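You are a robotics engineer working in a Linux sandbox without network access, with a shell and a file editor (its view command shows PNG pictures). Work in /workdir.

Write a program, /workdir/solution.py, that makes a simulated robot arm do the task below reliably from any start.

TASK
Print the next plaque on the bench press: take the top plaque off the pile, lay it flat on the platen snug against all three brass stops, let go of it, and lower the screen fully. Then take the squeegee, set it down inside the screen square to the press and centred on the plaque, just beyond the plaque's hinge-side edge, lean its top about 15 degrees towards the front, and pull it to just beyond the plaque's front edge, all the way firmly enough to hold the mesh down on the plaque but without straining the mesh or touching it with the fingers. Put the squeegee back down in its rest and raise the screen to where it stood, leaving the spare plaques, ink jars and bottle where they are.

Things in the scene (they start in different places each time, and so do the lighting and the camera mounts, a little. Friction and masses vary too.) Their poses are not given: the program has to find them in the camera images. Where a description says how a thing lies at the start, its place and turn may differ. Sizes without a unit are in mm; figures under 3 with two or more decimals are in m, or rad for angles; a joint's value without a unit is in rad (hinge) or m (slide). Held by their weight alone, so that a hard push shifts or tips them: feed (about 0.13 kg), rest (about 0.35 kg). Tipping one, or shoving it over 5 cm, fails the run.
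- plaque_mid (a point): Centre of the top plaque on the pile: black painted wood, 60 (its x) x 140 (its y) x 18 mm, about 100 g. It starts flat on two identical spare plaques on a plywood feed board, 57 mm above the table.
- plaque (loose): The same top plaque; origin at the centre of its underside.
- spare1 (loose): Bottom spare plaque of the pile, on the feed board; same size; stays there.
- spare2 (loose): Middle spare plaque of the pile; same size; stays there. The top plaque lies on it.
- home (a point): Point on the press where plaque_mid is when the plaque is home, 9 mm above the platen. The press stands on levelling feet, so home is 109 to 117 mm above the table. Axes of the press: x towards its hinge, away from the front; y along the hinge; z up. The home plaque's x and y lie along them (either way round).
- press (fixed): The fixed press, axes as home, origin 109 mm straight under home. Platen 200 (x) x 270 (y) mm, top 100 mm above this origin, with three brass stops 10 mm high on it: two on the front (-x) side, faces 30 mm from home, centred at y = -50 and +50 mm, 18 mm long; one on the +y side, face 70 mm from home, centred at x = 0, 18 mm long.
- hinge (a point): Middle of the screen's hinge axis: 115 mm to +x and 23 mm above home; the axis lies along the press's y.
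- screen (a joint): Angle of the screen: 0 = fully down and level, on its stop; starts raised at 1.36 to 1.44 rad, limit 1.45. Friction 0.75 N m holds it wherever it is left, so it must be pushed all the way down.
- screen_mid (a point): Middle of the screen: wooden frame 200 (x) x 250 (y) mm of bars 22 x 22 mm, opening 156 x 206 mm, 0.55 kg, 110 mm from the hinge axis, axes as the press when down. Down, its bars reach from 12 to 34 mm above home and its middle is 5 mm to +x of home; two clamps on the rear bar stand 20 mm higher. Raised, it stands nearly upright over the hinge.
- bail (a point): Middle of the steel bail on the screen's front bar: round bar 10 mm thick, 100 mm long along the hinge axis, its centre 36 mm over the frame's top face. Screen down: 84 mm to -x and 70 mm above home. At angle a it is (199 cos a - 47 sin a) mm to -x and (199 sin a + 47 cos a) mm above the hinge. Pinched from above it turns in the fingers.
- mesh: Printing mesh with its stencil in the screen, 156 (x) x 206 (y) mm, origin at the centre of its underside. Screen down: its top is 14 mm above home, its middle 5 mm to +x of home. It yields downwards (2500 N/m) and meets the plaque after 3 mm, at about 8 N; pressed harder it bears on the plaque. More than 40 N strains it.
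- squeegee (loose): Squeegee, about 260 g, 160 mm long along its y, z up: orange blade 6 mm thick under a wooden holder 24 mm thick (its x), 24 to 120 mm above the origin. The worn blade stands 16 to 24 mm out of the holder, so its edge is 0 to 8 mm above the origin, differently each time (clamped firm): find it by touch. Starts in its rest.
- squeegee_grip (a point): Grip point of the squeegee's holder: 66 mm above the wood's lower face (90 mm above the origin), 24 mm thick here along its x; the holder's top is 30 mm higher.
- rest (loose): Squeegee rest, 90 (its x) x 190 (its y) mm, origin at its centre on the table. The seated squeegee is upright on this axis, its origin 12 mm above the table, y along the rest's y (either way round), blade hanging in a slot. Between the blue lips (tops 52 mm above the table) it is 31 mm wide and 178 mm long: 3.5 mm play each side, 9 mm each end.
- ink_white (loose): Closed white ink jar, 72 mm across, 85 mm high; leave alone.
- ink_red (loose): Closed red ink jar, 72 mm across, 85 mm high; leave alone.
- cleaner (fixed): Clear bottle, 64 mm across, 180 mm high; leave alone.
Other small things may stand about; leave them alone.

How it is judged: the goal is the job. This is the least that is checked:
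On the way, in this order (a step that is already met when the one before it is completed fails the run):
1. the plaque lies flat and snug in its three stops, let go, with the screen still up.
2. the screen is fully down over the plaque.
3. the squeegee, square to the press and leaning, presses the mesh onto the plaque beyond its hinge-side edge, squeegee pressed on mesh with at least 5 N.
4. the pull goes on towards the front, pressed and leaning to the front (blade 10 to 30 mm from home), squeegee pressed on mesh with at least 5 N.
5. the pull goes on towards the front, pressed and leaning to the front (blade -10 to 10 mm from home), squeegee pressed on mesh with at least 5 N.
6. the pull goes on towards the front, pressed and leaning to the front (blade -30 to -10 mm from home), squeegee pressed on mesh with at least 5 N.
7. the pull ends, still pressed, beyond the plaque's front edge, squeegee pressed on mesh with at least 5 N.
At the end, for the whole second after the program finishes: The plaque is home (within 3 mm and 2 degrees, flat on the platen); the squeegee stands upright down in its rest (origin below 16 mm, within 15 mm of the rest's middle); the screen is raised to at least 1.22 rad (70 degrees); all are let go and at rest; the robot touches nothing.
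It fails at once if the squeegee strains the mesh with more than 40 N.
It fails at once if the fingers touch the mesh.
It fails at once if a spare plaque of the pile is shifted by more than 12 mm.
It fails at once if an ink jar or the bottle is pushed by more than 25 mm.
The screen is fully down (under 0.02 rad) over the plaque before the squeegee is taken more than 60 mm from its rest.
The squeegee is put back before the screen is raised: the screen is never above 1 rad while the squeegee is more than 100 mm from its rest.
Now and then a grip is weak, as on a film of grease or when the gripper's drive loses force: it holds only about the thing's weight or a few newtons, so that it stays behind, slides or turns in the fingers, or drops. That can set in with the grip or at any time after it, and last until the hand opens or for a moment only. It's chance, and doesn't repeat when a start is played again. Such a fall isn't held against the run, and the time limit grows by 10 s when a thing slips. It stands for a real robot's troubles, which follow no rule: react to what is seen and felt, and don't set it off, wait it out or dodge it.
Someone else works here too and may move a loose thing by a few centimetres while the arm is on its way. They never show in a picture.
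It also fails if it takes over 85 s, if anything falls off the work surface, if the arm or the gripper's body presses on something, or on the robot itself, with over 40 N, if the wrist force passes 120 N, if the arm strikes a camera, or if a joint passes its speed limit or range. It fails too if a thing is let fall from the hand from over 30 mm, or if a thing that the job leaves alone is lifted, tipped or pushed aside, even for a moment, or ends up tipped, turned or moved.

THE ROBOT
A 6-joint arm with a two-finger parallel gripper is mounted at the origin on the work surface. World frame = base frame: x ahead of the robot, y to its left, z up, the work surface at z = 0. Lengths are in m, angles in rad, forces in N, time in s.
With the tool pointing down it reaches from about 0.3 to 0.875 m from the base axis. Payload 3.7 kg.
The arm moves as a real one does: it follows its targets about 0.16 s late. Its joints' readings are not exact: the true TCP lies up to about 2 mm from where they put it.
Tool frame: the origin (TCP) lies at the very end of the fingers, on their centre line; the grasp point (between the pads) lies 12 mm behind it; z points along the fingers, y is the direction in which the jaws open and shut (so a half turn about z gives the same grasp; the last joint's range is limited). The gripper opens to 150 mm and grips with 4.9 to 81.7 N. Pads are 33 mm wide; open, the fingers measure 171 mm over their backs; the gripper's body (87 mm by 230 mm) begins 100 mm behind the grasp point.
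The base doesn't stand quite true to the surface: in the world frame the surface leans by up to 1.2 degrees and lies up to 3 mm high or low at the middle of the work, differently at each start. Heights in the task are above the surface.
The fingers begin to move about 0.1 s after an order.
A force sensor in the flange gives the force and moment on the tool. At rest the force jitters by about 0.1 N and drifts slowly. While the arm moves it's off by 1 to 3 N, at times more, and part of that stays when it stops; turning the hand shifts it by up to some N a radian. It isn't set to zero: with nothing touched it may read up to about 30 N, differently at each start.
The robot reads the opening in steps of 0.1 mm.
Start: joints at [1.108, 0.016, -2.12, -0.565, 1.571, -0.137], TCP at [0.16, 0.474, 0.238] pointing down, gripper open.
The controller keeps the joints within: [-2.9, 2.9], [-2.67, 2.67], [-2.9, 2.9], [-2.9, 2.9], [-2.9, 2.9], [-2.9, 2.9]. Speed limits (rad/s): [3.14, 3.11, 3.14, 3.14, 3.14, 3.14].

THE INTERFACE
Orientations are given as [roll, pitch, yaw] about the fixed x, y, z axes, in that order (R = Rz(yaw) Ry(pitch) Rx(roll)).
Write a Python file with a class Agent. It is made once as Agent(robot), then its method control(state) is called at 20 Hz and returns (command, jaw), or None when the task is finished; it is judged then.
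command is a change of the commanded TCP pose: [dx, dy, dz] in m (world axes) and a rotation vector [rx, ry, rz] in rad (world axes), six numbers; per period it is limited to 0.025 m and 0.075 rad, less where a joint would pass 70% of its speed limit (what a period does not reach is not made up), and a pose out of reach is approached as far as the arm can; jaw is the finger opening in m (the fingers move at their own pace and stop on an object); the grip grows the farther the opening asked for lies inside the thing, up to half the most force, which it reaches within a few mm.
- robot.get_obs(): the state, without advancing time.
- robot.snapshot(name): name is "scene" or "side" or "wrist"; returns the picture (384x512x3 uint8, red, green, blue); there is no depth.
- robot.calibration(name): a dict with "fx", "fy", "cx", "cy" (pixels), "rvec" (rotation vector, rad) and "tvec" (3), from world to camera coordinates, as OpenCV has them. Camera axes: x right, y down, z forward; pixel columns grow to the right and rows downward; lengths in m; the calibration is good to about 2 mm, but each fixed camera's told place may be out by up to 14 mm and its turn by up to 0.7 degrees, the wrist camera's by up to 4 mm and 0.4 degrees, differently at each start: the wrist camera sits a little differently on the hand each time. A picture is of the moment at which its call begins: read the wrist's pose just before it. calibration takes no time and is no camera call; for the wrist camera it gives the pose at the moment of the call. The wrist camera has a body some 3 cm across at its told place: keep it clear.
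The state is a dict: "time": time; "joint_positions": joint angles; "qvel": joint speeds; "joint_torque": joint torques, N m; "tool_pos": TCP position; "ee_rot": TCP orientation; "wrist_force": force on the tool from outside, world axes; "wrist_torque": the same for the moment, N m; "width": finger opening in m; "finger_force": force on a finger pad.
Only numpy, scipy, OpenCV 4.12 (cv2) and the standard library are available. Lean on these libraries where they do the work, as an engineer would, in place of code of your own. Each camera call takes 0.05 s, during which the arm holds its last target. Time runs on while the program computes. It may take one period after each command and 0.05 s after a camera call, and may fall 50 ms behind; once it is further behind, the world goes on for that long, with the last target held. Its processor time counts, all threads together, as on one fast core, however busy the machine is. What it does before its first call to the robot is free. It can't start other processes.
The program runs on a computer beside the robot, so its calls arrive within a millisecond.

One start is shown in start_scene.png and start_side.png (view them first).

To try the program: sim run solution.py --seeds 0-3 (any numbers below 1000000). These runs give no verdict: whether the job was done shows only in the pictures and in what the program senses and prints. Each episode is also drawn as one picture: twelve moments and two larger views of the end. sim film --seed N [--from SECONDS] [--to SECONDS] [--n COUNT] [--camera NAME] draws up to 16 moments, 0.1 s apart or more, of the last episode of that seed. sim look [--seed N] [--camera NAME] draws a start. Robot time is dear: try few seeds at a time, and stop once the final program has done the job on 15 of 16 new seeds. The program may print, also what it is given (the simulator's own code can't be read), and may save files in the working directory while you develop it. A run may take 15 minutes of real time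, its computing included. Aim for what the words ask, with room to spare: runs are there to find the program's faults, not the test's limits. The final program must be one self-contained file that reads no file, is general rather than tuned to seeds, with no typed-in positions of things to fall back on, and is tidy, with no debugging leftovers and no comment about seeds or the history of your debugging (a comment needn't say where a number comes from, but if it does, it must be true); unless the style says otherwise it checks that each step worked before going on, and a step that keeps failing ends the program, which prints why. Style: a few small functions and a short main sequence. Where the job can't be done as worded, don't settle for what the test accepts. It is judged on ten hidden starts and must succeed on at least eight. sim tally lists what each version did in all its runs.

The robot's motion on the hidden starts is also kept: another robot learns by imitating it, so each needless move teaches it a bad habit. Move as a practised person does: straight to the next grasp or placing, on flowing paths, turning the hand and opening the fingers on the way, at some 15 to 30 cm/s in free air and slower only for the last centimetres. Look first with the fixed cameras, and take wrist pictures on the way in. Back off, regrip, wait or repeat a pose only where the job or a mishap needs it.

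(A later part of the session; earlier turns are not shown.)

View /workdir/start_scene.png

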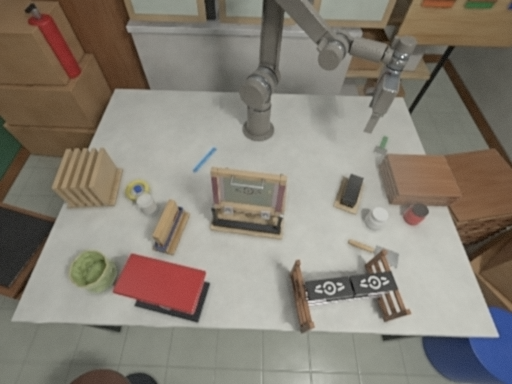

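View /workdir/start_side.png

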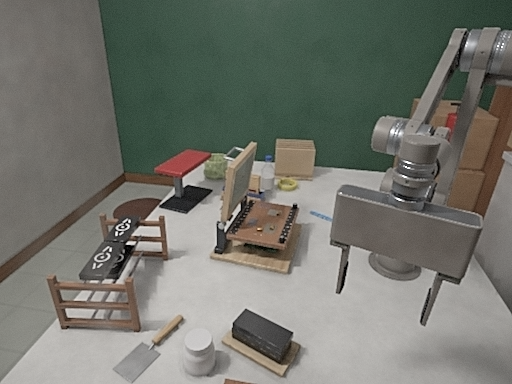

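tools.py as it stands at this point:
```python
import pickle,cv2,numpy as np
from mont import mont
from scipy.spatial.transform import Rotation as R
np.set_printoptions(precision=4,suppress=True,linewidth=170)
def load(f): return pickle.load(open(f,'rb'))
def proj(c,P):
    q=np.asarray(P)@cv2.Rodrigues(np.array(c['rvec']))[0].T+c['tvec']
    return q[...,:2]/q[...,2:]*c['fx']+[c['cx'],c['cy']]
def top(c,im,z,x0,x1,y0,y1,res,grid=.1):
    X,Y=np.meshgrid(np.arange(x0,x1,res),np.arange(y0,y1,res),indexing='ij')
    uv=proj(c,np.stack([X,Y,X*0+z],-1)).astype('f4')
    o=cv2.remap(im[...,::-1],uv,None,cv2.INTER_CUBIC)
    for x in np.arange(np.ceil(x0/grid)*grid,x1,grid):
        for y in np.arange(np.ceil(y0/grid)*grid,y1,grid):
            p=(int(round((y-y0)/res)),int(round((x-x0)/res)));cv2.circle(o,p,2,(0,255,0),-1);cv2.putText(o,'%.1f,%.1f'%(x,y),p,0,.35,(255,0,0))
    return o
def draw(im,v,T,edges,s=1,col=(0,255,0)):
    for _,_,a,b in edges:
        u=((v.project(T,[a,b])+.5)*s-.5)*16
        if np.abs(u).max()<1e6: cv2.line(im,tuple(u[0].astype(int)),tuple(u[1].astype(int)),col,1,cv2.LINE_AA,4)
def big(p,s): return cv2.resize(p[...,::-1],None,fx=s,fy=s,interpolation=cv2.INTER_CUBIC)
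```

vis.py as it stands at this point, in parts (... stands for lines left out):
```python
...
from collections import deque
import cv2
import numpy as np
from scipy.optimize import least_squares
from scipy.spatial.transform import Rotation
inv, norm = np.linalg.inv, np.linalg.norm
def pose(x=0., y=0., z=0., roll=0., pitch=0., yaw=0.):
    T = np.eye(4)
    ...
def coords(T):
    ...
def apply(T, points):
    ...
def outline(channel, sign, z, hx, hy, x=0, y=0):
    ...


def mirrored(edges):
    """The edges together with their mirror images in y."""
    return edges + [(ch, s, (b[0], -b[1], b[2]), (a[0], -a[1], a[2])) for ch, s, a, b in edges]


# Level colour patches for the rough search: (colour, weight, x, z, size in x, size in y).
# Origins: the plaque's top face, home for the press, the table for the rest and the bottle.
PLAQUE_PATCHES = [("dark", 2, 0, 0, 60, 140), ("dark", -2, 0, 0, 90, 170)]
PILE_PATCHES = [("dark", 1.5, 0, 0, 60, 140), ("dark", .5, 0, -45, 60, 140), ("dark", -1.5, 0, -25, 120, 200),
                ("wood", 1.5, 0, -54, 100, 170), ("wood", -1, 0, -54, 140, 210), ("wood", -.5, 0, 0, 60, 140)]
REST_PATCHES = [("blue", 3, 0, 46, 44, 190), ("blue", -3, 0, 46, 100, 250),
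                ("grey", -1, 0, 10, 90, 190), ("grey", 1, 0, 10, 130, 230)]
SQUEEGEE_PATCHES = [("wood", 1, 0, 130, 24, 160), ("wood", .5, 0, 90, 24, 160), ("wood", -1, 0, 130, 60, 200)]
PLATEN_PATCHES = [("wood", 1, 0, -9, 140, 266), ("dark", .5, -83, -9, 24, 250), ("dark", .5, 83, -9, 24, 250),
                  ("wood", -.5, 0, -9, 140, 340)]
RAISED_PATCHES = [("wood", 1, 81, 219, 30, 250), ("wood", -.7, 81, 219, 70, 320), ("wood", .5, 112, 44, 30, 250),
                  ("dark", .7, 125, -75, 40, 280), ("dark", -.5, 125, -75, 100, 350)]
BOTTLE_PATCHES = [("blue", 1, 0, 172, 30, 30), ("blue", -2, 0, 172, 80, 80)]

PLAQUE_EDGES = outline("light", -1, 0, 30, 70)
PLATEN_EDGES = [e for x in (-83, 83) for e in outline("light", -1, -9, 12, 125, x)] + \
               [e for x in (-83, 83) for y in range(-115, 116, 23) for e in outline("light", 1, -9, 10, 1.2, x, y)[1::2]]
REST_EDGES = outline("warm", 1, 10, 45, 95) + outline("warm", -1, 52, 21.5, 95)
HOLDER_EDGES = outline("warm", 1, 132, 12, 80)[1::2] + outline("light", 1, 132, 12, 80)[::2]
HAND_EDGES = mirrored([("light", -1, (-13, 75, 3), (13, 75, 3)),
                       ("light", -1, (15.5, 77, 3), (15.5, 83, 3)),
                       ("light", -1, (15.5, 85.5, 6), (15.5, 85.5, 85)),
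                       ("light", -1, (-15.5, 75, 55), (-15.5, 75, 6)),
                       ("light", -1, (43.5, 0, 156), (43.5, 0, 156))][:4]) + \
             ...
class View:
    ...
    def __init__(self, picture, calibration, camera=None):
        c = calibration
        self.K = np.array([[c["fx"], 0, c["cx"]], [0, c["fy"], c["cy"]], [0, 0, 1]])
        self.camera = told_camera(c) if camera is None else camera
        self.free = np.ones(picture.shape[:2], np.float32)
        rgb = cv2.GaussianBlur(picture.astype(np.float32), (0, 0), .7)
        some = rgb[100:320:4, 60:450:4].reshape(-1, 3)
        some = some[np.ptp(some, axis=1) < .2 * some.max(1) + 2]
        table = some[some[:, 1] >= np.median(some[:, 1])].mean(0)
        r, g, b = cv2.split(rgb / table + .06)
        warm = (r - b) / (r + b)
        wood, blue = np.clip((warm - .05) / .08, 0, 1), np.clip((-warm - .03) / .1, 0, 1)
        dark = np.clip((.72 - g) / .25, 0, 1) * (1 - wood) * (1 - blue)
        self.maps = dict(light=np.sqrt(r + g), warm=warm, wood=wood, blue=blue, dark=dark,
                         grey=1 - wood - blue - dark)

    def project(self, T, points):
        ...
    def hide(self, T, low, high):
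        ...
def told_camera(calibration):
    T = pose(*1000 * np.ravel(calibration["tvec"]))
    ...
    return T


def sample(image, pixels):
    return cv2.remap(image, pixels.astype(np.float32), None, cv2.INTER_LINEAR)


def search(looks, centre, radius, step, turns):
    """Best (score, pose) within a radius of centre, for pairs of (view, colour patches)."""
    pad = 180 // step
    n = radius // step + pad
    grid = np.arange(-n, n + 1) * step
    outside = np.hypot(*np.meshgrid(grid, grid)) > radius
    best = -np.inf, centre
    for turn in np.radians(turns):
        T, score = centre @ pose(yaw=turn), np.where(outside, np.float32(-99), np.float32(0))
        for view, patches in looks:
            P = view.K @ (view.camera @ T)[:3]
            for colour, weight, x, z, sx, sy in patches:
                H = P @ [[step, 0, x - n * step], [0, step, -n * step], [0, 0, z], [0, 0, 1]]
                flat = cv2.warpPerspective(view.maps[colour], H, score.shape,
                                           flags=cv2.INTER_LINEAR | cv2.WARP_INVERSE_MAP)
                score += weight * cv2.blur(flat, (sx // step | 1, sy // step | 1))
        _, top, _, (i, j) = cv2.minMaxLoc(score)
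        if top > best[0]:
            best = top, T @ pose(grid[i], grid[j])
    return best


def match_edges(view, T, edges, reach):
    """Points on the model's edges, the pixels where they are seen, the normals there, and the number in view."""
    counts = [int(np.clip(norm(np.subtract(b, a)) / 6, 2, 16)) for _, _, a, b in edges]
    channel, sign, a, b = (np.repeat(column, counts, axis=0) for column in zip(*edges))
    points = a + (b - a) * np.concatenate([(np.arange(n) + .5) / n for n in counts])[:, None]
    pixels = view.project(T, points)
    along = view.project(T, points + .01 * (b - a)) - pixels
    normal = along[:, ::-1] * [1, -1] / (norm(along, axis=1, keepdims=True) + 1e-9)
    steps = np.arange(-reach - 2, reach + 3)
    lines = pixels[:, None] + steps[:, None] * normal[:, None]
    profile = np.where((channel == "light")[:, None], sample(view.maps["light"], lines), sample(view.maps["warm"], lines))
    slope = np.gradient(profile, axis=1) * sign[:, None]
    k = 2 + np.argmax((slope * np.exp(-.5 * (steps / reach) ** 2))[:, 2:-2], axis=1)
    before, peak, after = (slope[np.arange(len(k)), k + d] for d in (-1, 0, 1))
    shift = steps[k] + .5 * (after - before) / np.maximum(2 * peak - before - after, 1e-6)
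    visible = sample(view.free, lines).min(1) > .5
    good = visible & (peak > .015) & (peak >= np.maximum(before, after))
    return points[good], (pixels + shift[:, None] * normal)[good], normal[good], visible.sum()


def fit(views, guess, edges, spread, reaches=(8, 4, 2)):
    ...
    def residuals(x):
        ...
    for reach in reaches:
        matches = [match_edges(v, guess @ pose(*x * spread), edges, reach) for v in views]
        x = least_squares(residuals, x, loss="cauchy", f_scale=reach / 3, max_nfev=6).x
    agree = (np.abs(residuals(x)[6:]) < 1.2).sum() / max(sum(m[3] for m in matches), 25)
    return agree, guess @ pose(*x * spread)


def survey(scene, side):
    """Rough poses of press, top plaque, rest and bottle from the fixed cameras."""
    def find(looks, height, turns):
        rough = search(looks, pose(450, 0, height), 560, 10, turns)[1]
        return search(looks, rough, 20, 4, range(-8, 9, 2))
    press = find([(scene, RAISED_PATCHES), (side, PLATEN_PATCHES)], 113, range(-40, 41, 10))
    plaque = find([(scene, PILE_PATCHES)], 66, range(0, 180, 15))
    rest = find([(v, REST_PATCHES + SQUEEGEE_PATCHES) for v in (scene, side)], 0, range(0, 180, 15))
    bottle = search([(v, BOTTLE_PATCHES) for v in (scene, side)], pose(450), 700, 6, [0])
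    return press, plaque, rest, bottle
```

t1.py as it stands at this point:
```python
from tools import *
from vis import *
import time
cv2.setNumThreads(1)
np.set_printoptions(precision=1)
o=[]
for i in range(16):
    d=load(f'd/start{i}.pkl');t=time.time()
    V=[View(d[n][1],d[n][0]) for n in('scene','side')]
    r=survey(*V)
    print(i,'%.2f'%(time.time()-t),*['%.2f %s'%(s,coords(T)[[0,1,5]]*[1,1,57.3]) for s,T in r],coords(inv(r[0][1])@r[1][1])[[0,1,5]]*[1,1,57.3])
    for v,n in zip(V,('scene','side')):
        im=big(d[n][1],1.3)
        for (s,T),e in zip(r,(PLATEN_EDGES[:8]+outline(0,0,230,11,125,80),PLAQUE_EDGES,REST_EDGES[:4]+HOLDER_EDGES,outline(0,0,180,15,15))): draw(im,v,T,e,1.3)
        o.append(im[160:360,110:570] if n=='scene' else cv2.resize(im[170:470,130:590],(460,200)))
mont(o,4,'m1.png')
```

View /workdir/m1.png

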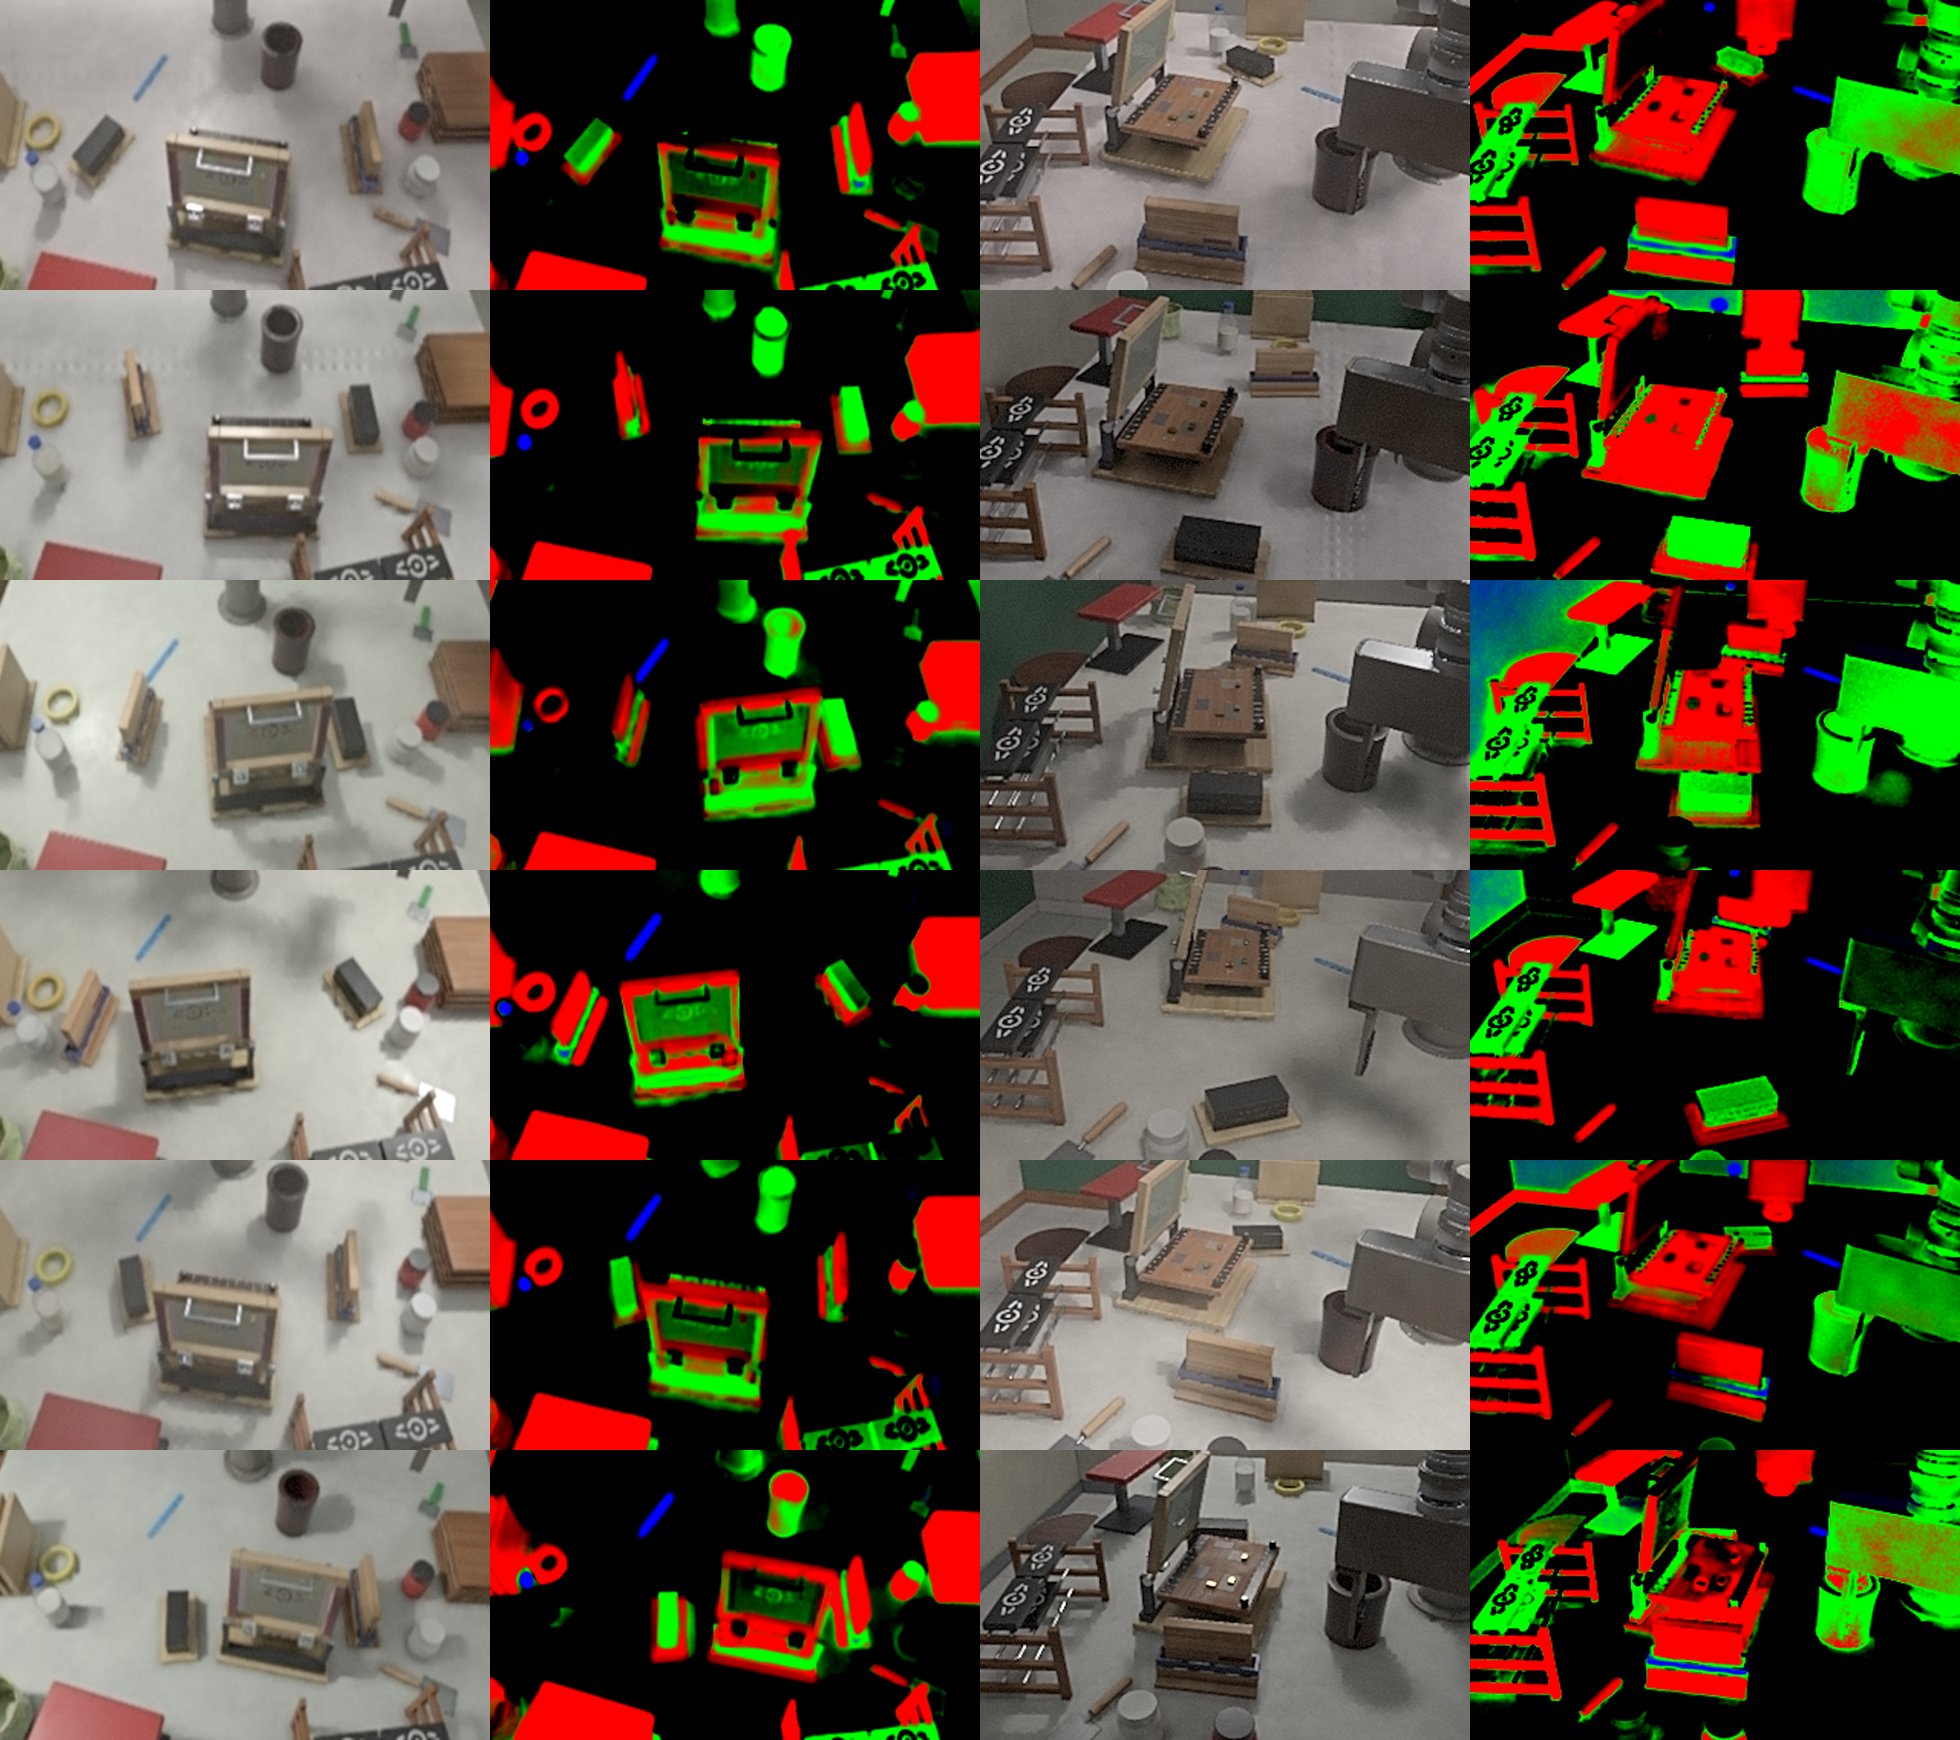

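```bash
cd /workdir; python3 - <<'E'
import re
s=open('vis.py').read()
a=s.index('PILE_PATCHES =');b=s.index('PLAQUE_EDGES =')
s=s[:a]+'''PILE_PATCHES = [("dark", 1.5, 0, 0, 60, 140), ("dark", .5, 0, -45, 60, 140), ("dark", -1.5, 0, -25, 120, 200),
                ("wood", 1.5, 0, -54, 100, 170), ("wood", -1, 0, -54, 140, 210), ("wood", -.5, 0, 0, 60, 140)]
REST_PATCHES = [("blue", 1, 0, 46, 44, 190), ("blue", -1, 0, 46, 100, 250),
                ("dark", 1, 0, 46, 44, 190), ("dark", -1.5, 0, 46, 100, 250),
                ("grey", -1.5, 0, 10, 90, 190), ("grey", 1.5, 0, 10, 150, 250)]
SQUEEGEE_PATCHES = [("wood", 1, 0, 125, 24, 160), ("wood", .5, 0, 90, 24, 160), ("wood", -1, 0, 125, 80, 220)]
PLATEN_PATCHES = [("wood", .7, 0, -9, 140, 266), ("dark", .5, -83, -9, 24, 250), ("dark", .5, 83, -9, 24, 250),
                  ("dark", -1, 0, -9, 140, 266), ("wood", -.5, 0, -9, 260, 340)]
RAISED_PATCHES = [("wood", 1, 81, 219, 30, 250), ("wood", -.7, 81, 219, 70, 320), ("wood", .5, 112, 44, 30, 250),
                  ("dark", 1, 125, -75, 40, 280), ("dark", -.8, 125, -75, 100, 350),
                  ("grey", -2, 95, 130, 60, 250), ("grey", 2, 95, 130, 60, 320)]
BOTTLE_PATCHES = [("blue", 1, 0, 172, 30, 30), ("blue", -2, 0, 172, 80, 80)]

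'''+s[b:]
s=s.replace('''        some = rgb[100:320:4, 60:450:4].reshape(-1, 3)
        some = some[np.ptp(some, axis=1) < .2 * some.max(1) + 2]
''','''        some = sample(rgb, self.project(pose(), np.mgrid[100:850:15, -550:550:15, :1].T[0])).reshape(-1, 3)
        some = np.vstack([some[np.ptp(some, axis=1) < .2 * some.max(1)], rgb.mean((0, 1))])
''')
s=s.replace('''        wood, blue = np.clip((warm - .05) / .08, 0, 1), np.clip((-warm - .03) / .1, 0, 1)
        dark = np.clip((.72 - g) / .25, 0, 1)''','''        wood = np.clip((warm - .04) / .07, 0, 1) * np.clip((g - b) / .03, 0, 1)
        blue = np.clip((-warm - .02) / .1, 0, 1)
        dark = np.clip((.75 - g) / .25, 0, 1)''')
s=s.replace('''        T, score = centre @ pose(yaw=turn), np.where(outside, np.float32(-99), np.float32(0))
        for view, patches in looks:
            P = view.K @ (view.camera @ T)[:3]
''','''        T = centre @ pose(yaw=turn)
        from_base = np.hypot(grid - inv(T)[0, 3], grid[:, None] - inv(T)[1, 3])
        score = -99. * (outside | (from_base < 300) | (from_base > 875))
        for view, patches in looks:
            P, part = view.K @ (view.camera @ T)[:3], 0
''').replace('''                score += weight * cv2.blur(flat, (sx // step | 1, sy // step | 1))
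''','''                part += weight * cv2.blur(flat, (sx // step | 1, sy // step | 1))
            slack = 1 if view is looks[0][0] else 40 // step | 1
            score += cv2.dilate(part, np.ones((slack, slack)))
        if hasattr(search,'avoid'): score -= 99*(np.hypot(grid - (inv(T)@search.avoid)[0, 3], grid[:, None] - (inv(T)@search.avoid)[1, 3])<70) #DEV
''')
s=s.replace('''pairs of (view, colour patches)."""''','''pairs of (view, colour patches).
    The first view sets the place; the others may disagree with it a little."""''')
s=s.replace('''    def find(looks, height, turns):
        rough = search(looks, pose(450, 0, height), 560, 10, turns)[1]
''','''    def find(looks, height, turns):
        s1, rough = search(looks, pose(450, 0, height), 620, 10, turns)
        search.avoid=rough; s2,T2=search(looks, pose(450, 0, height), 620, 10, turns); del search.avoid; print('%.2f/%.2f'%(s1,s2),T2[:2,3].astype(int),end=' ') #DEV
''').replace("bottle = search([(v, BOTTLE_PATCHES) for v in (scene, side)], pose(450), 700, 6, [0])","bottle = find([(scene, BOTTLE_PATCHES)], 0, [0]); print()")
open('vis.py','w').write(s)
E
python3 t1.py
```

View /workdir/m1.png

```text
1.99/1.64 [ 502 -161] 1.16/0.86 [ 849 -210] 3.10/2.03 [291 373] 0.57/0.35 [ 380 -250] 
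0 0.26 2.02 [523.3 -67.8 -10. ] 1.32 [ 450.2 -331.5   77. ] 3.10 [349.9 352.2  73. ] 0.59 [ 506.  -470.4    6. ] [ -26.2 -272.4   87. ]
1.83/1.60 [558 130] 1.31/0.90 [265 140] 2.90/2.04 [330 370] 0.66/0.03 [730 150] 
1 0.27 1.84 [573.8  74.3   6. ] 1.53 [ 425.9 -246.1   92. ] 2.97 [396. 364.  90.] 0.63 [ 546.6 -454.5    8. ] [-180.6 -303.2   86. ]
2.12/1.49 [ 410 -610] 1.35/0.89 [ 850 -200] 3.05/2.11 [583 305] 0.58/0.35 [ 400 -230] 
2 0.26 2.15 [538.6 -15.6  -8. ] 1.59 [ 506.9 -307.5   71. ] 3.10 [517.4 313.5  79. ] 0.62 [ 574.4 -476.4   -6. ] [   9.2 -293.5   79. ]
1.96/1.82 [540  60] 1.42/0.84 [ 839 -216] 2.79/2.05 [664 -66] 0.60/0.34 [ 410 -250] 
3 0.25 2.06 [540. -40.   2.] 1.62 [ 564.  -339.9   92. ] 2.84 [544. 196.  90.] 0.62 [ 576.  -510.6    8. ] [  13.5 -300.5   90. ]
1.79/1.51 [565  81] 0.98/0.81 [805 333] 3.41/2.04 [540 370] 0.59/0.33 [ 380 -250] 
4 0.25 1.95 [556.8   3.8  -6. ] 1.06 [ 446.8 -372.7   54. ] 3.33 [470. 370.  90.] 0.62 [ 549.4 -496.     8. ] [ -70.1 -386.    60. ]
2.41/1.84 [555  22] 1.34/0.93 [560  30] 2.54/1.85 [500  30] 0.54/0.37 [ 400 -260] 
5 0.26 2.48 [550.6 -42.   -4. ] 1.57 [400.2 355.   81. ] 2.55 [ 459.8 -334.2   79. ] 0.59 [ 516.1 -465.9   -2. ] [-177.7  385.6   85. ]
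1.78/1.55 [ 422 -614] 1.31/0.87 [263 153] 3.10/1.96 [ 302 -298] 0.66/0.01 [230 520] 
6 0.25 1.85 [576.3  68.1  -2. ] 1.47 [432. 374.  90.] 3.12 [ 372.8 -275.5  103. ] 0.61 [ 560. -490.   -8.] [-154.9  300.6   92. ]
2.02/1.68 [553 123] 1.33/0.98 [ 849 -210] 2.96/2.08 [525 321] 0.57/0.35 [ 290 -190] 
7 0.25 2.18 [544.5  50.6  -6. ] 1.56 [ 506. -236.   90.] 3.17 [452.1 334.3  83. ] 0.60 [ 486.1 -445.9   -2. ] [  -8.3 -289.1   96. ]
2.00/1.83 [520 130] 1.23/0.85 [270 149] 2.68/1.76 [ 379 -300] 0.36/0.35 [ 330 -200] 
8 0.24 2.21 [521.8  35.3   6. ] 1.36 [478.7 281.   99. ] 2.75 [ 454.4 -296.4   84. ] 0.37 [ 546.  -510.4    6. ] [-17.2 248.9  93. ]
2.17/1.66 [500 -30] 0.99/0.94 [ 850 -200] 2.17/1.94 [630 -40] 0.63/0.34 [ 400 -240] 
9 0.25 2.34 [504.1 -97.8   6. ] 1.13 [406.5 350.7 116. ] 2.16 [ 496.3 -391.3   75. ] 0.61 [ 540. -530.   -6.] [-50.2 456.3 110. ]
1.82/1.73 [ 400 -610] 1.10/0.90 [260 150] 2.96/2.08 [373 331] 0.57/0.33 [ 400 -230] 
10 0.25 1.93 [571.6 -29.1  -4. ] 1.27 [ 463.8 -275.5  103. ] 3.14 [450. 320.  84.] 0.61 [ 533.4 -485.5    8. ] [ -90.4 -253.4  107. ]
2.39/1.53 [410   6] 1.22/0.91 [ 840 -230] 3.03/1.75 [ 519 -340] 0.59/0.34 [ 390 -250] 
11 0.26 2.42 [418.8  76.6 -10. ] 1.42 [434.  360.3  60. ] 3.00 [ 446.1 -344.1   92. ] 0.63 [ 563.6 -505.6    6. ] [-34.3 282.   70. ]
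1.87/1.77 [498 103] 1.15/0.78 [ 846 -204] 2.71/1.86 [430 330] 0.64/0.35 [ 310 -190] 
12 0.25 1.96 [513.2 183.8  -8. ] 1.43 [ 563.6 -175.6   96. ] 2.60 [500. 330.  90.] 0.61 [ 544.  -519.4    8. ] [  99.9 -348.9  104. ]
2.32/1.67 [560 -20] 1.36/0.90 [ 840 -220] 3.15/1.82 [323 318] 0.59/0.14 [550 300] 
13 0.26 2.40 [559.8  43.6  -6. ] 1.59 [ 399.8 -241.1   77. ] 3.17 [392.7 330.4 103. ] 0.58 [ 490. -470.   -6.] [-129.4 -299.9   83. ]
1.95/1.87 [524  94] 1.19/0.73 [256 165] 2.93/2.02 [663  15] 0.56/0.33 [ 310 -190] 
14 0.24 2.06 [534.7  15.1   8. ] 1.31 [515.3 259.7 101. ] 2.94 [ 510.7 -237.8   77. ] 0.61 [ 554.4 -473.6    6. ] [ 14.8 245.   93. ]
2.22/1.66 [ 400 -610] 1.40/0.83 [ 850 -200] 2.67/1.75 [ 492 -392] 0.63/0.35 [ 400 -240] 
15 0.24 2.28 [521.9   3.6  -8. ] 1.63 [495.9 356.1  88. ] 2.67 [ 560.6 -374.1  101. ] 0.63 [ 556.  -490.6    8. ] [-74.8 345.5  96. ]
```

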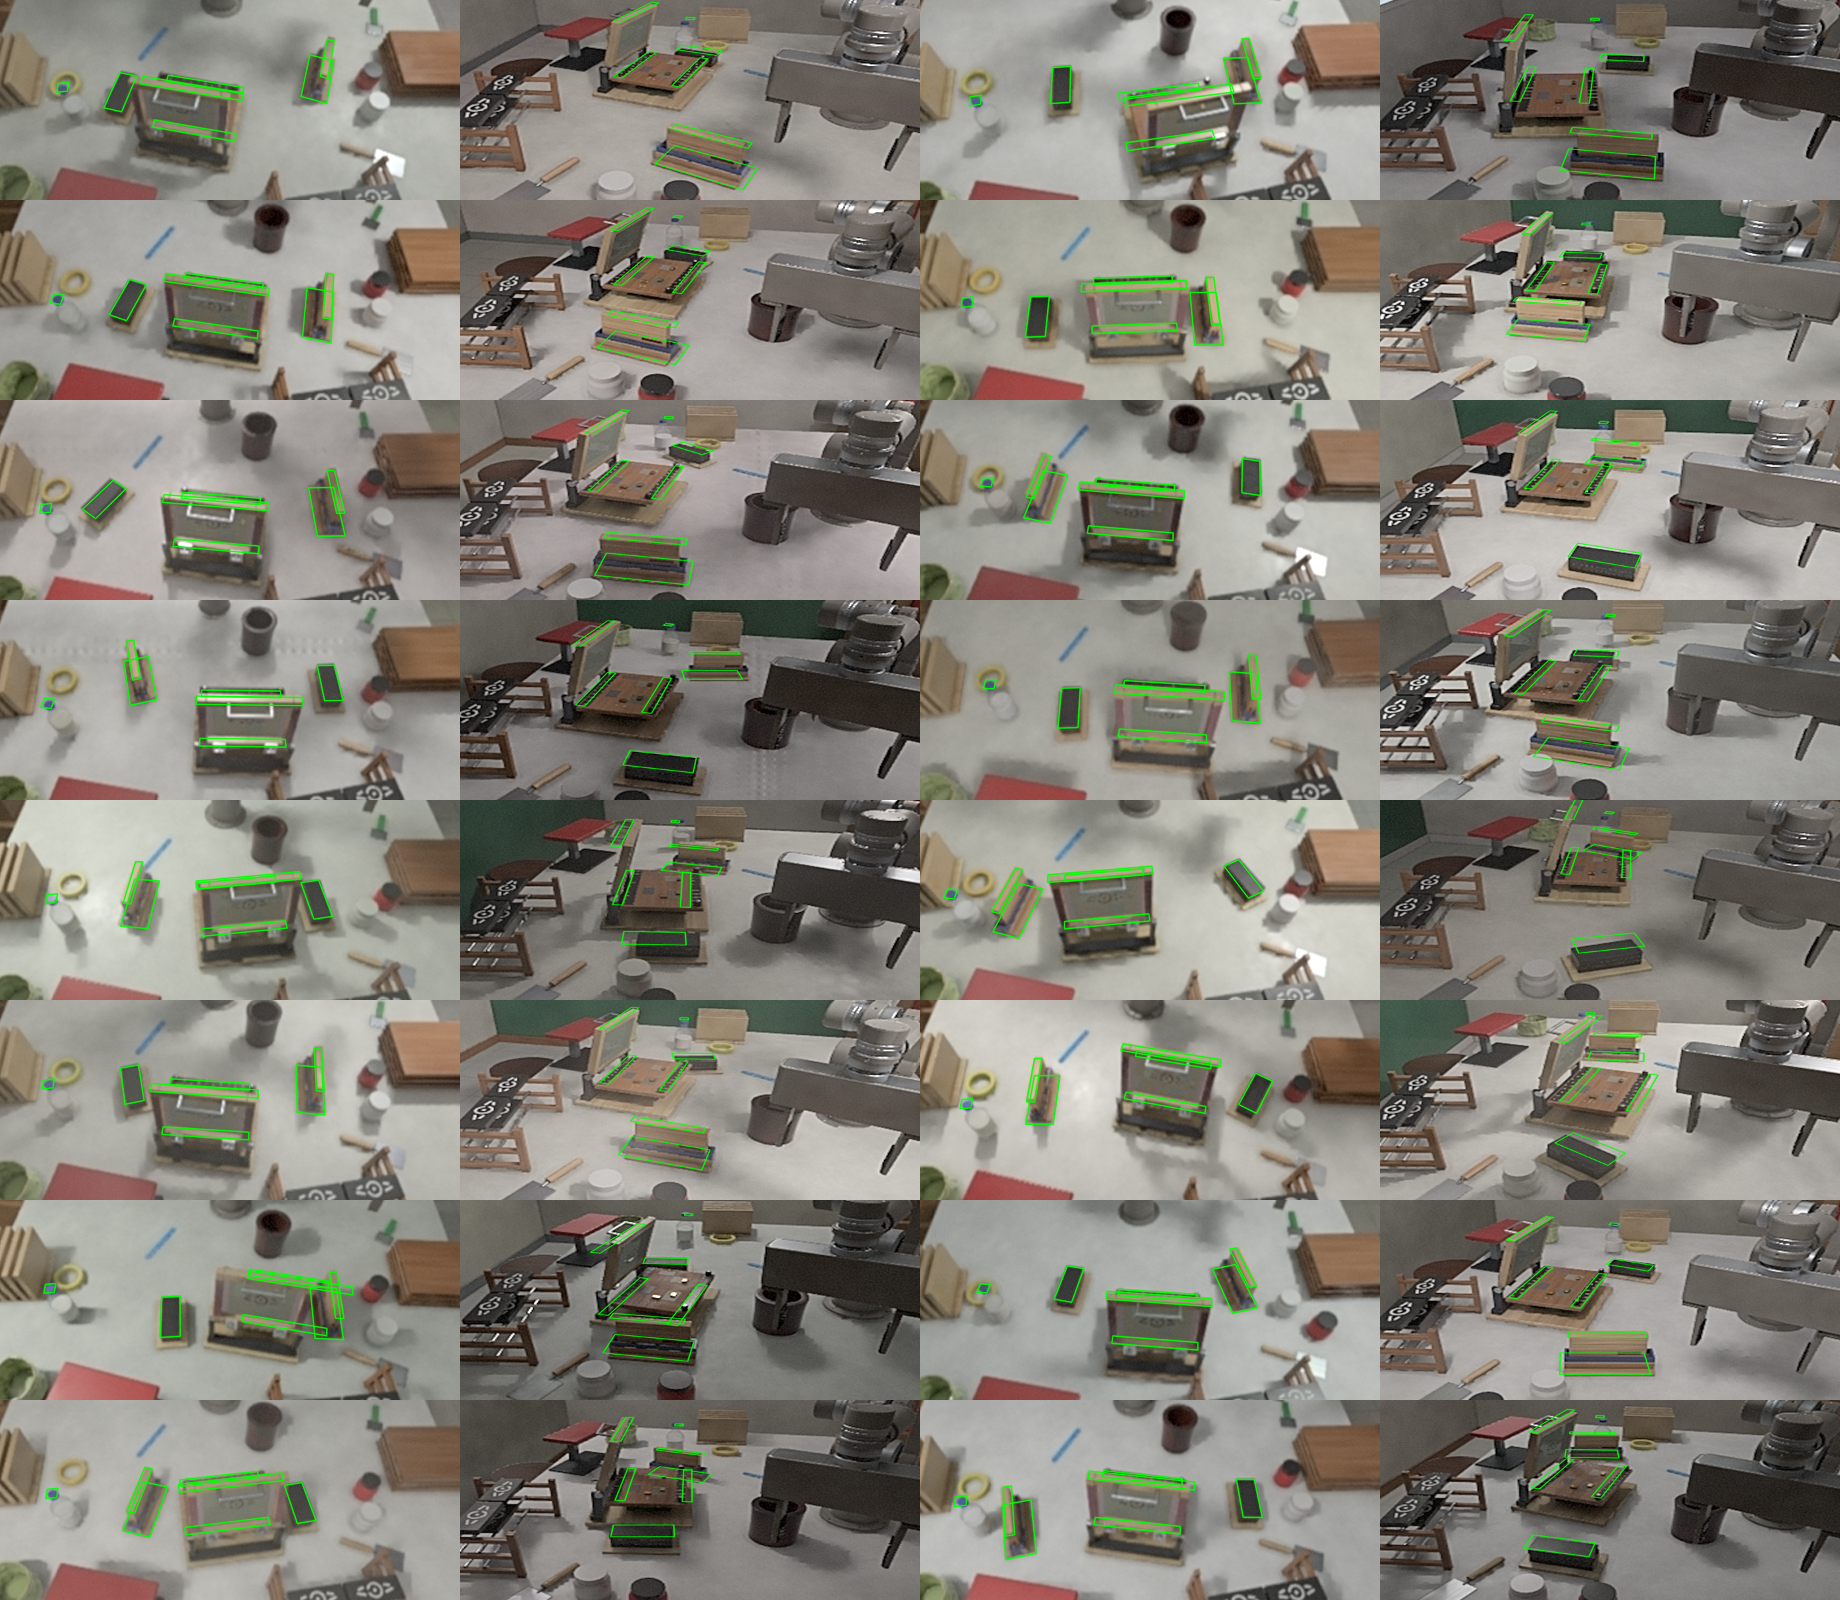

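```bash
cd /workdir; python3 - <<'E'
s=open('vis.py').read()
a=s.index('# Level colour');b=s.index('PLAQUE_EDGES =')
s=s[:a]+'''def patch(colour, weight, z, size_x, size_y, x=0, y=0):
    """A level rectangle where a colour speaks for (or, with a negative weight, against) a pose."""
    return colour, weight, z, size_x, size_y, x, y


# Origins: the plaque's top face, home for the press, the table for the rest and the bottle.
PLAQUE_PATCHES = [patch("dark", 2, 0, 60, 140), patch("dark", -2, 0, 90, 170)]
PILE_PATCHES = [patch("dark", 1.5, 0, 60, 140), patch("dark", .5, -45, 60, 140), patch("dark", -1.5, -25, 120, 200),
                patch("wood", 1.5, -54, 100, 170), patch("wood", -1, -54, 140, 210), patch("wood", -.5, 0, 60, 140)]
REST_PATCHES = [patch("blue", 1, 46, 44, 190), patch("blue", -1, 46, 100, 250),
                patch("dark", 1, 46, 44, 190), patch("dark", -1.5, 46, 100, 250),
                patch("grey", -1.5, 10, 90, 190), patch("grey", 1.5, 10, 150, 250)]
HOLDER_PATCHES = [patch("wood", 1, 125, 24, 160), patch("wood", .5, 90, 24, 160), patch("wood", -1, 125, 80, 220)]
PLATEN_PATCHES = [patch("wood", .7, -9, 140, 266), patch("wood", -.5, -9, 260, 340), patch("dark", -1, -9, 140, 266),
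                  patch("dark", .5, -9, 24, 250, -83), patch("dark", .5, -9, 24, 250, 83)]
RAISED_PATCHES = [patch("wood", 1, 219, 30, 250, 81), patch("wood", -.7, 219, 70, 320, 81),
                  patch("wood", .5, 44, 30, 250, 112), patch("wood", -1.5, 140, 50, 190, 100),
                  patch("dark", 1.5, -75, 40, 280, 125), patch("dark", -1, -75, 100, 350, 125)] + \\
                 [p for s in (-1, 1) for p in (patch("wood", .4, 140, 50, 15, 100, s * 117),
                                               patch("dark", .4, 140, 50, 15, 100, s * 95))]
BOTTLE_PATCHES = [patch("blue", 2, 172, 30, 30), patch("blue", -5, 172, 70, 70)]

'''+s[b:]
a=s.index('def search(');b=s.index('def match_edges')
s=s[:a]+'''def search(looks, centre, radius, step, turns, keep_off=()):
    """Best (score, pose) within a radius of centre and outside the (pose, radius) circles of keep_off.
    looks are pairs of view and colour patches; the first sets the place, others may disagree a little."""
    n = (radius + 180) // step
    grid = np.arange(-n, n + 1) * step
    best = -np.inf, centre
    for turn in np.radians(turns):
        T = centre @ pose(yaw=turn)
        score = -99. * (np.hypot(grid, grid[:, None]) > radius)
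        for other, distance in keep_off:
            x, y = (inv(T) @ other)[:2, 3]
            score -= 99 * (np.hypot(grid - x, grid[:, None] - y) < distance)
        for view, patches in looks:
            P, part = view.K @ (view.camera @ T)[:3], 0
            for colour, weight, z, size_x, size_y, x, y in patches:
                H = P @ [[step, 0, x - n * step], [0, step, y - n * step], [0, 0, z], [0, 0, 1]]
                flat = cv2.warpPerspective(view.maps[colour], H, score.shape,
                                           flags=cv2.INTER_LINEAR | cv2.WARP_INVERSE_MAP)
                part += weight * cv2.blur(flat, (size_x // step | 1, size_y // step | 1))
            slack = 1 if view is looks[0][0] else 40 // step | 1
            score += cv2.dilate(part, np.ones((slack, slack)))
        _, top, _, (i, j) = cv2.minMaxLoc(score)
        if top > best[0]:
            best = top, T @ pose(grid[i], grid[j])
    return best


'''+s[b:]
a=s.index('def survey(')
s=s[:a]+'''def survey(scene, side):
    """Rough poses of press, top plaque, rest and bottle from the fixed cameras."""
    def find(looks, height, turns, *keep_off):
        s1, rough = search(looks, pose(z=height), 780, 10, turns, [(pose(), 340), *keep_off])
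        s2,T2 = search(looks, pose(z=height), 780, 10, turns, [(pose(), 340), (rough,50),*keep_off]); print('%.2f/%.2f'%(s1,s2),T2[:2,3].astype(int),end=' ') #DEV
        return search(looks, rough, 20, 4, range(-8, 9, 2))
    press = find([(scene, RAISED_PATCHES), (side, PLATEN_PATCHES)], 113, range(-40, 41, 8))
    plaque = find([(scene, PILE_PATCHES)], 66, range(0, 180, 15), (press[1],190))
    rest = find([(v, REST_PATCHES + HOLDER_PATCHES) for v in (scene, side)], 0, range(0, 180, 15), (press[1],190))
    bottle = search([(scene, BOTTLE_PATCHES)], pose(), 900, 6, [0]);print()
    return press, plaque, rest, bottle
'''
open('vis.py','w').write(s)
E
python3 t1.py
cat > t3.py <<'E'
from tools import *
from vis import *
np.set_printoptions(precision=2)
def hand(st): return pose(*st['tool_pos']*1000,*st['ee_rot'])@pose(roll=np.pi)
D=[load(f'd/start{i}.pkl') for i in range(16)]
V=[]
for d in D:
    c,im=d['wrist'];V.append(View(im,c));V[-1].mount=told_camera(c)@hand(d['st']);V[-1].camera=np.eye(4)
def model(p):
    yi,xt,yo1,yo2,yl1,yl2,zb,zt=p
    return mirrored([("light", -1, (-13, yi, zt), (13, yi, zt)),("light", -1, (xt, 78, zt), (xt, 82, zt)),("light", -1, (15.5, yo1, 6), (15.5, yo2, 85)),("light", -1, (-15.5, yl2, 50), (-15.5, yl1, 6))]) + [("light", -1, (43.5, 5, zb), (43.5, 55, zb))]
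E=model([75,15.5,85.5,85.5,75,75,156,3])
X=[];RES=[]
for v in V:
    a,T=fit([v],v.mount,E,[2,2,2,.003,.003,.003],(16,6,2))
    X.append(np.r_[a,coords(v.mount@inv(T))*[1,1,1,57.3,57.3,57.3]])
    r=[]
    for e in E:
        p,seen,n,_=match_edges(v,T,[e],3);q=((v.project(T,p)-seen)*n).sum(1);h=max(len(q)//2,1)
        r+=[np.median(q[:h]),np.median(q[-h:])]
    RES.append(r)
X=np.array(X);print(X,X.mean(0),X.std(0));print(np.nanmedian(RES,0));print(np.nanstd(RES,0))
im=big(D[15]['wrist'][1],4);draw(im,v,T,E,4);cv2.imwrite('m2.png',im[750:1400])
E
python3 t3.py
```

View /workdir/m2.png

```text
3.39/2.11 [ 502 -133] 1.20/0.97 [-342  536] 3.07/2.32 [398 328] 
0 0.45 3.46 [518.9 -87.1  -8. ] 1.32 [ 449.8 -331.7   79. ] 3.11 [352.8 350.6  73. ] 0.57 [ 504. -468.    0.] [ -34.5 -251.9   87. ]
2.70/2.08 [-501 -595] 1.31/0.83 [ 379 -250] 2.90/2.36 [350 369] 
1 0.43 2.76 [571.6 100.5   8. ] 1.53 [ 425.9 -246.1   92. ] 2.97 [396. 364.  90.] 0.52 [ 546. -456.    0.] [-192.5 -323.    84. ]
3.07/2.03 [524 -73] 1.38/0.86 [-347   93] 3.06/2.29 [570 313] 
2 0.46 3.08 [538.5  -5.   -8. ] 1.59 [ 507.9 -308.    71. ] 3.09 [515.6 317.1  79. ] 0.56 [ 576. -474.    0.] [  11.8 -304.3   79. ]
2.69/2.41 [544 -64] 1.42/0.89 [ 609 -340] 2.79/2.25 [590 199] 
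3 0.46 2.80 [536.  -10.3   4. ] 1.62 [ 564.  -339.9   92. ] 2.84 [544. 196.  90.] 0.55 [ 576. -510.    0.] [   4.9 -330.7   88. ]
2.79/1.98 [-471  531] 1.00/0.97 [-193  665] 3.41/2.55 [520 369] 
4 0.47 2.83 [556.8   8.6  -6. ] 1.06 [ 446.9 -374.    54. ] 3.33 [470. 370.  90.] 0.56 [ 546. -498.    0.] [ -69.3 -391.9   60. ]
2.99/2.30 [540 -80] 1.33/0.90 [-311  497] 2.51/2.00 [ 409 -330] 
5 0.47 3.05 [547.2 -30.6  -6. ] 1.57 [399.9 355.   81. ] 2.55 [ 463.3 -335.    79. ] 0.64 [ 516. -468.    0.] [-186.8  368.1   87. ]
2.46/1.88 [-447  486] 1.31/0.92 [-178  691] 3.14/2.64 [ 324 -285] 
6 0.44 2.54 [570.  56.   0.] 1.47 [432. 374.  90.] 3.11 [ 374.2 -276.6  103. ] 0.47 [ 564. -486.    0.] [-138.  318.   90.]
2.41/2.05 [540  10] 1.33/0.82 [ 459 -240] 2.97/2.40 [502 331] 
7 0.45 2.50 [547.9  60.5  -6. ] 1.56 [ 506. -236.   90.] 3.17 [452.  334.4  83. ] 0.56 [ 486. -444.    0.] [ -10.7 -299.2   96. ]
3.46/2.43 [512  92] 1.23/0.96 [-134  657] 2.68/2.17 [ 399 -300] 
8 0.43 3.58 [521.1  30.8   6. ] 1.36 [479.5 280.1  99. ] 2.75 [ 454.4 -296.4   84. ] 0.38 [ 546. -510.    0.] [-15.3 252.2  93. ]
2.61/2.13 [-472  516] 1.01/0.97 [-174  678] 2.18/1.69 [ 346 -639] 
9 0.44 2.79 [502.7 -82.7   6. ] 1.14 [403.9 348.4 116. ] 2.16 [ 499.4 -392.6   75. ] 0.67 [ 540. -528.    0.] [-53.2 439.  110. ]
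2.85/2.08 [560 -70] 1.10/0.93 [-155  690] 2.96/2.51 [398 328] 
10 0.43 2.92 [573.4 -16.   -8. ] 1.27 [ 463.2 -275.4  103. ] 3.14 [450. 320.  84.] 0.61 [ 534. -486.    0.] [ -73.  -272.2  111. ]
2.60/2.14 [-443  450] 1.21/0.96 [-149  640] 3.03/2.24 [ 499 -340] 
11 0.41 2.73 [418.8  62.5 -10. ] 1.41 [432.7 357.5  60. ] 3.00 [ 446.1 -344.1   92. ] 0.55 [ 564. -504.    0.] [-37.5 293.   70. ]
2.83/2.53 [508 170] 1.15/0.84 [-340   80] 2.71/2.20 [450 329] 
12 0.44 2.89 [506.3 124.8  -8. ] 1.43 [ 563.6 -175.6   96. ] 2.60 [500. 330.  90.] 0.45 [ 540. -522.    0.] [  98.5 -289.5  104. ]
2.70/2.04 [-445  500] 1.38/0.93 [-139  658] 3.15/2.21 [438 334] 
13 0.44 2.81 [556.   32.8  -6. ] 1.59 [ 401. -242.   77.] 3.17 [391.3 332.5 103. ] 0.57 [ 486. -474.    0.] [-125.4 -289.5   83. ]
3.13/2.26 [524  73] 1.16/0.79 [-277  509] 2.93/2.28 [ 556 -242] 
14 0.44 3.18 [536.8  18.7   6. ] 1.31 [516.5 258.6 103. ] 2.95 [ 510.3 -236.1   75. ] 0.54 [ 552. -474.    0.] [  5.  240.7  97. ]
2.67/2.11 [520 -32] 1.40/0.89 [-325   97] 2.58/2.08 [ 506 -382] 
15 0.44 2.79 [521.5  17.5 -10. ] 1.63 [495.9 356.1  88. ] 2.66 [ 563.  -371.5  101. ] 0.58 [ 558. -492.    0.] [-84.1 329.1  98. ]
[[ 0.59 -0.15  1.29  1.17  0.88 -0.06  0.19]
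 [ 0.6   2.32 -1.25  1.19  0.03  0.19  0.08]
 [ 0.71 -0.21  0.14 -2.1   0.67 -0.   -0.05]
 [ 0.87  0.75  2.46  1.61  0.68 -0.02  0.27]
 [ 0.79 -0.91  2.88 -2.17  0.43  0.28  0.1 ]
 [ 0.73 -0.49  3.8  -0.28  0.05 -0.02 -0.02]
 [ 0.85 -0.43  1.94  2.13  0.73 -0.02  0.29]
 [ 0.78  1.1   2.35  0.73  0.84  0.05  0.13]
 [ 0.78  1.77  1.51  0.12  0.67 -0.01 -0.02]
 [ 0.62 -1.51  1.3   0.33  0.26 -0.02 -0.02]
 [ 0.76  2.64  0.49 -2.54  0.49  0.07  0.17]
 [ 0.82 -0.9  -0.03 -2.89  0.66 -0.03 -0.02]
 [ 0.65  0.65  2.5   2.63  0.43 -0.02 -0.02]
 [ 0.59 -2.1   1.45  1.24  0.33 -0.03 -0.01]
 [ 0.73 -0.57  0.53 -0.44  0.5   0.06  0.13]
 [ 0.6   3.95  2.31  2.06  0.64  0.01  0.03]] [0.72 0.37 1.48 0.17 0.52 0.03 0.08] [0.09 1.59 1.24 1.71 0.25 0.09 0.11]
[-0.33 -0.49  0.08  0.31 -0.6  -0.06 -0.8  -0.91 -0.51 -0.24  0.32  0.16 -0.06 -0.89 -0.74 -0.78  0.07  0.01]
[0.44 0.48 0.65 0.32 0.28 0.48 0.33 0.25 0.4  0.37 0.28 0.31 0.17 0.53 0.26 0.25 0.31 0.51]
numpy/_core/fromnumeric.py:3860: RuntimeWarning: Mean of empty slice.
  return _methods._mean(a, axis=axis, dtype=dtype,
numpy/_core/_methods.py:144: RuntimeWarning: invalid value encountered in scalar divide
  ret = ret.dtype.type(ret / rcount)
```

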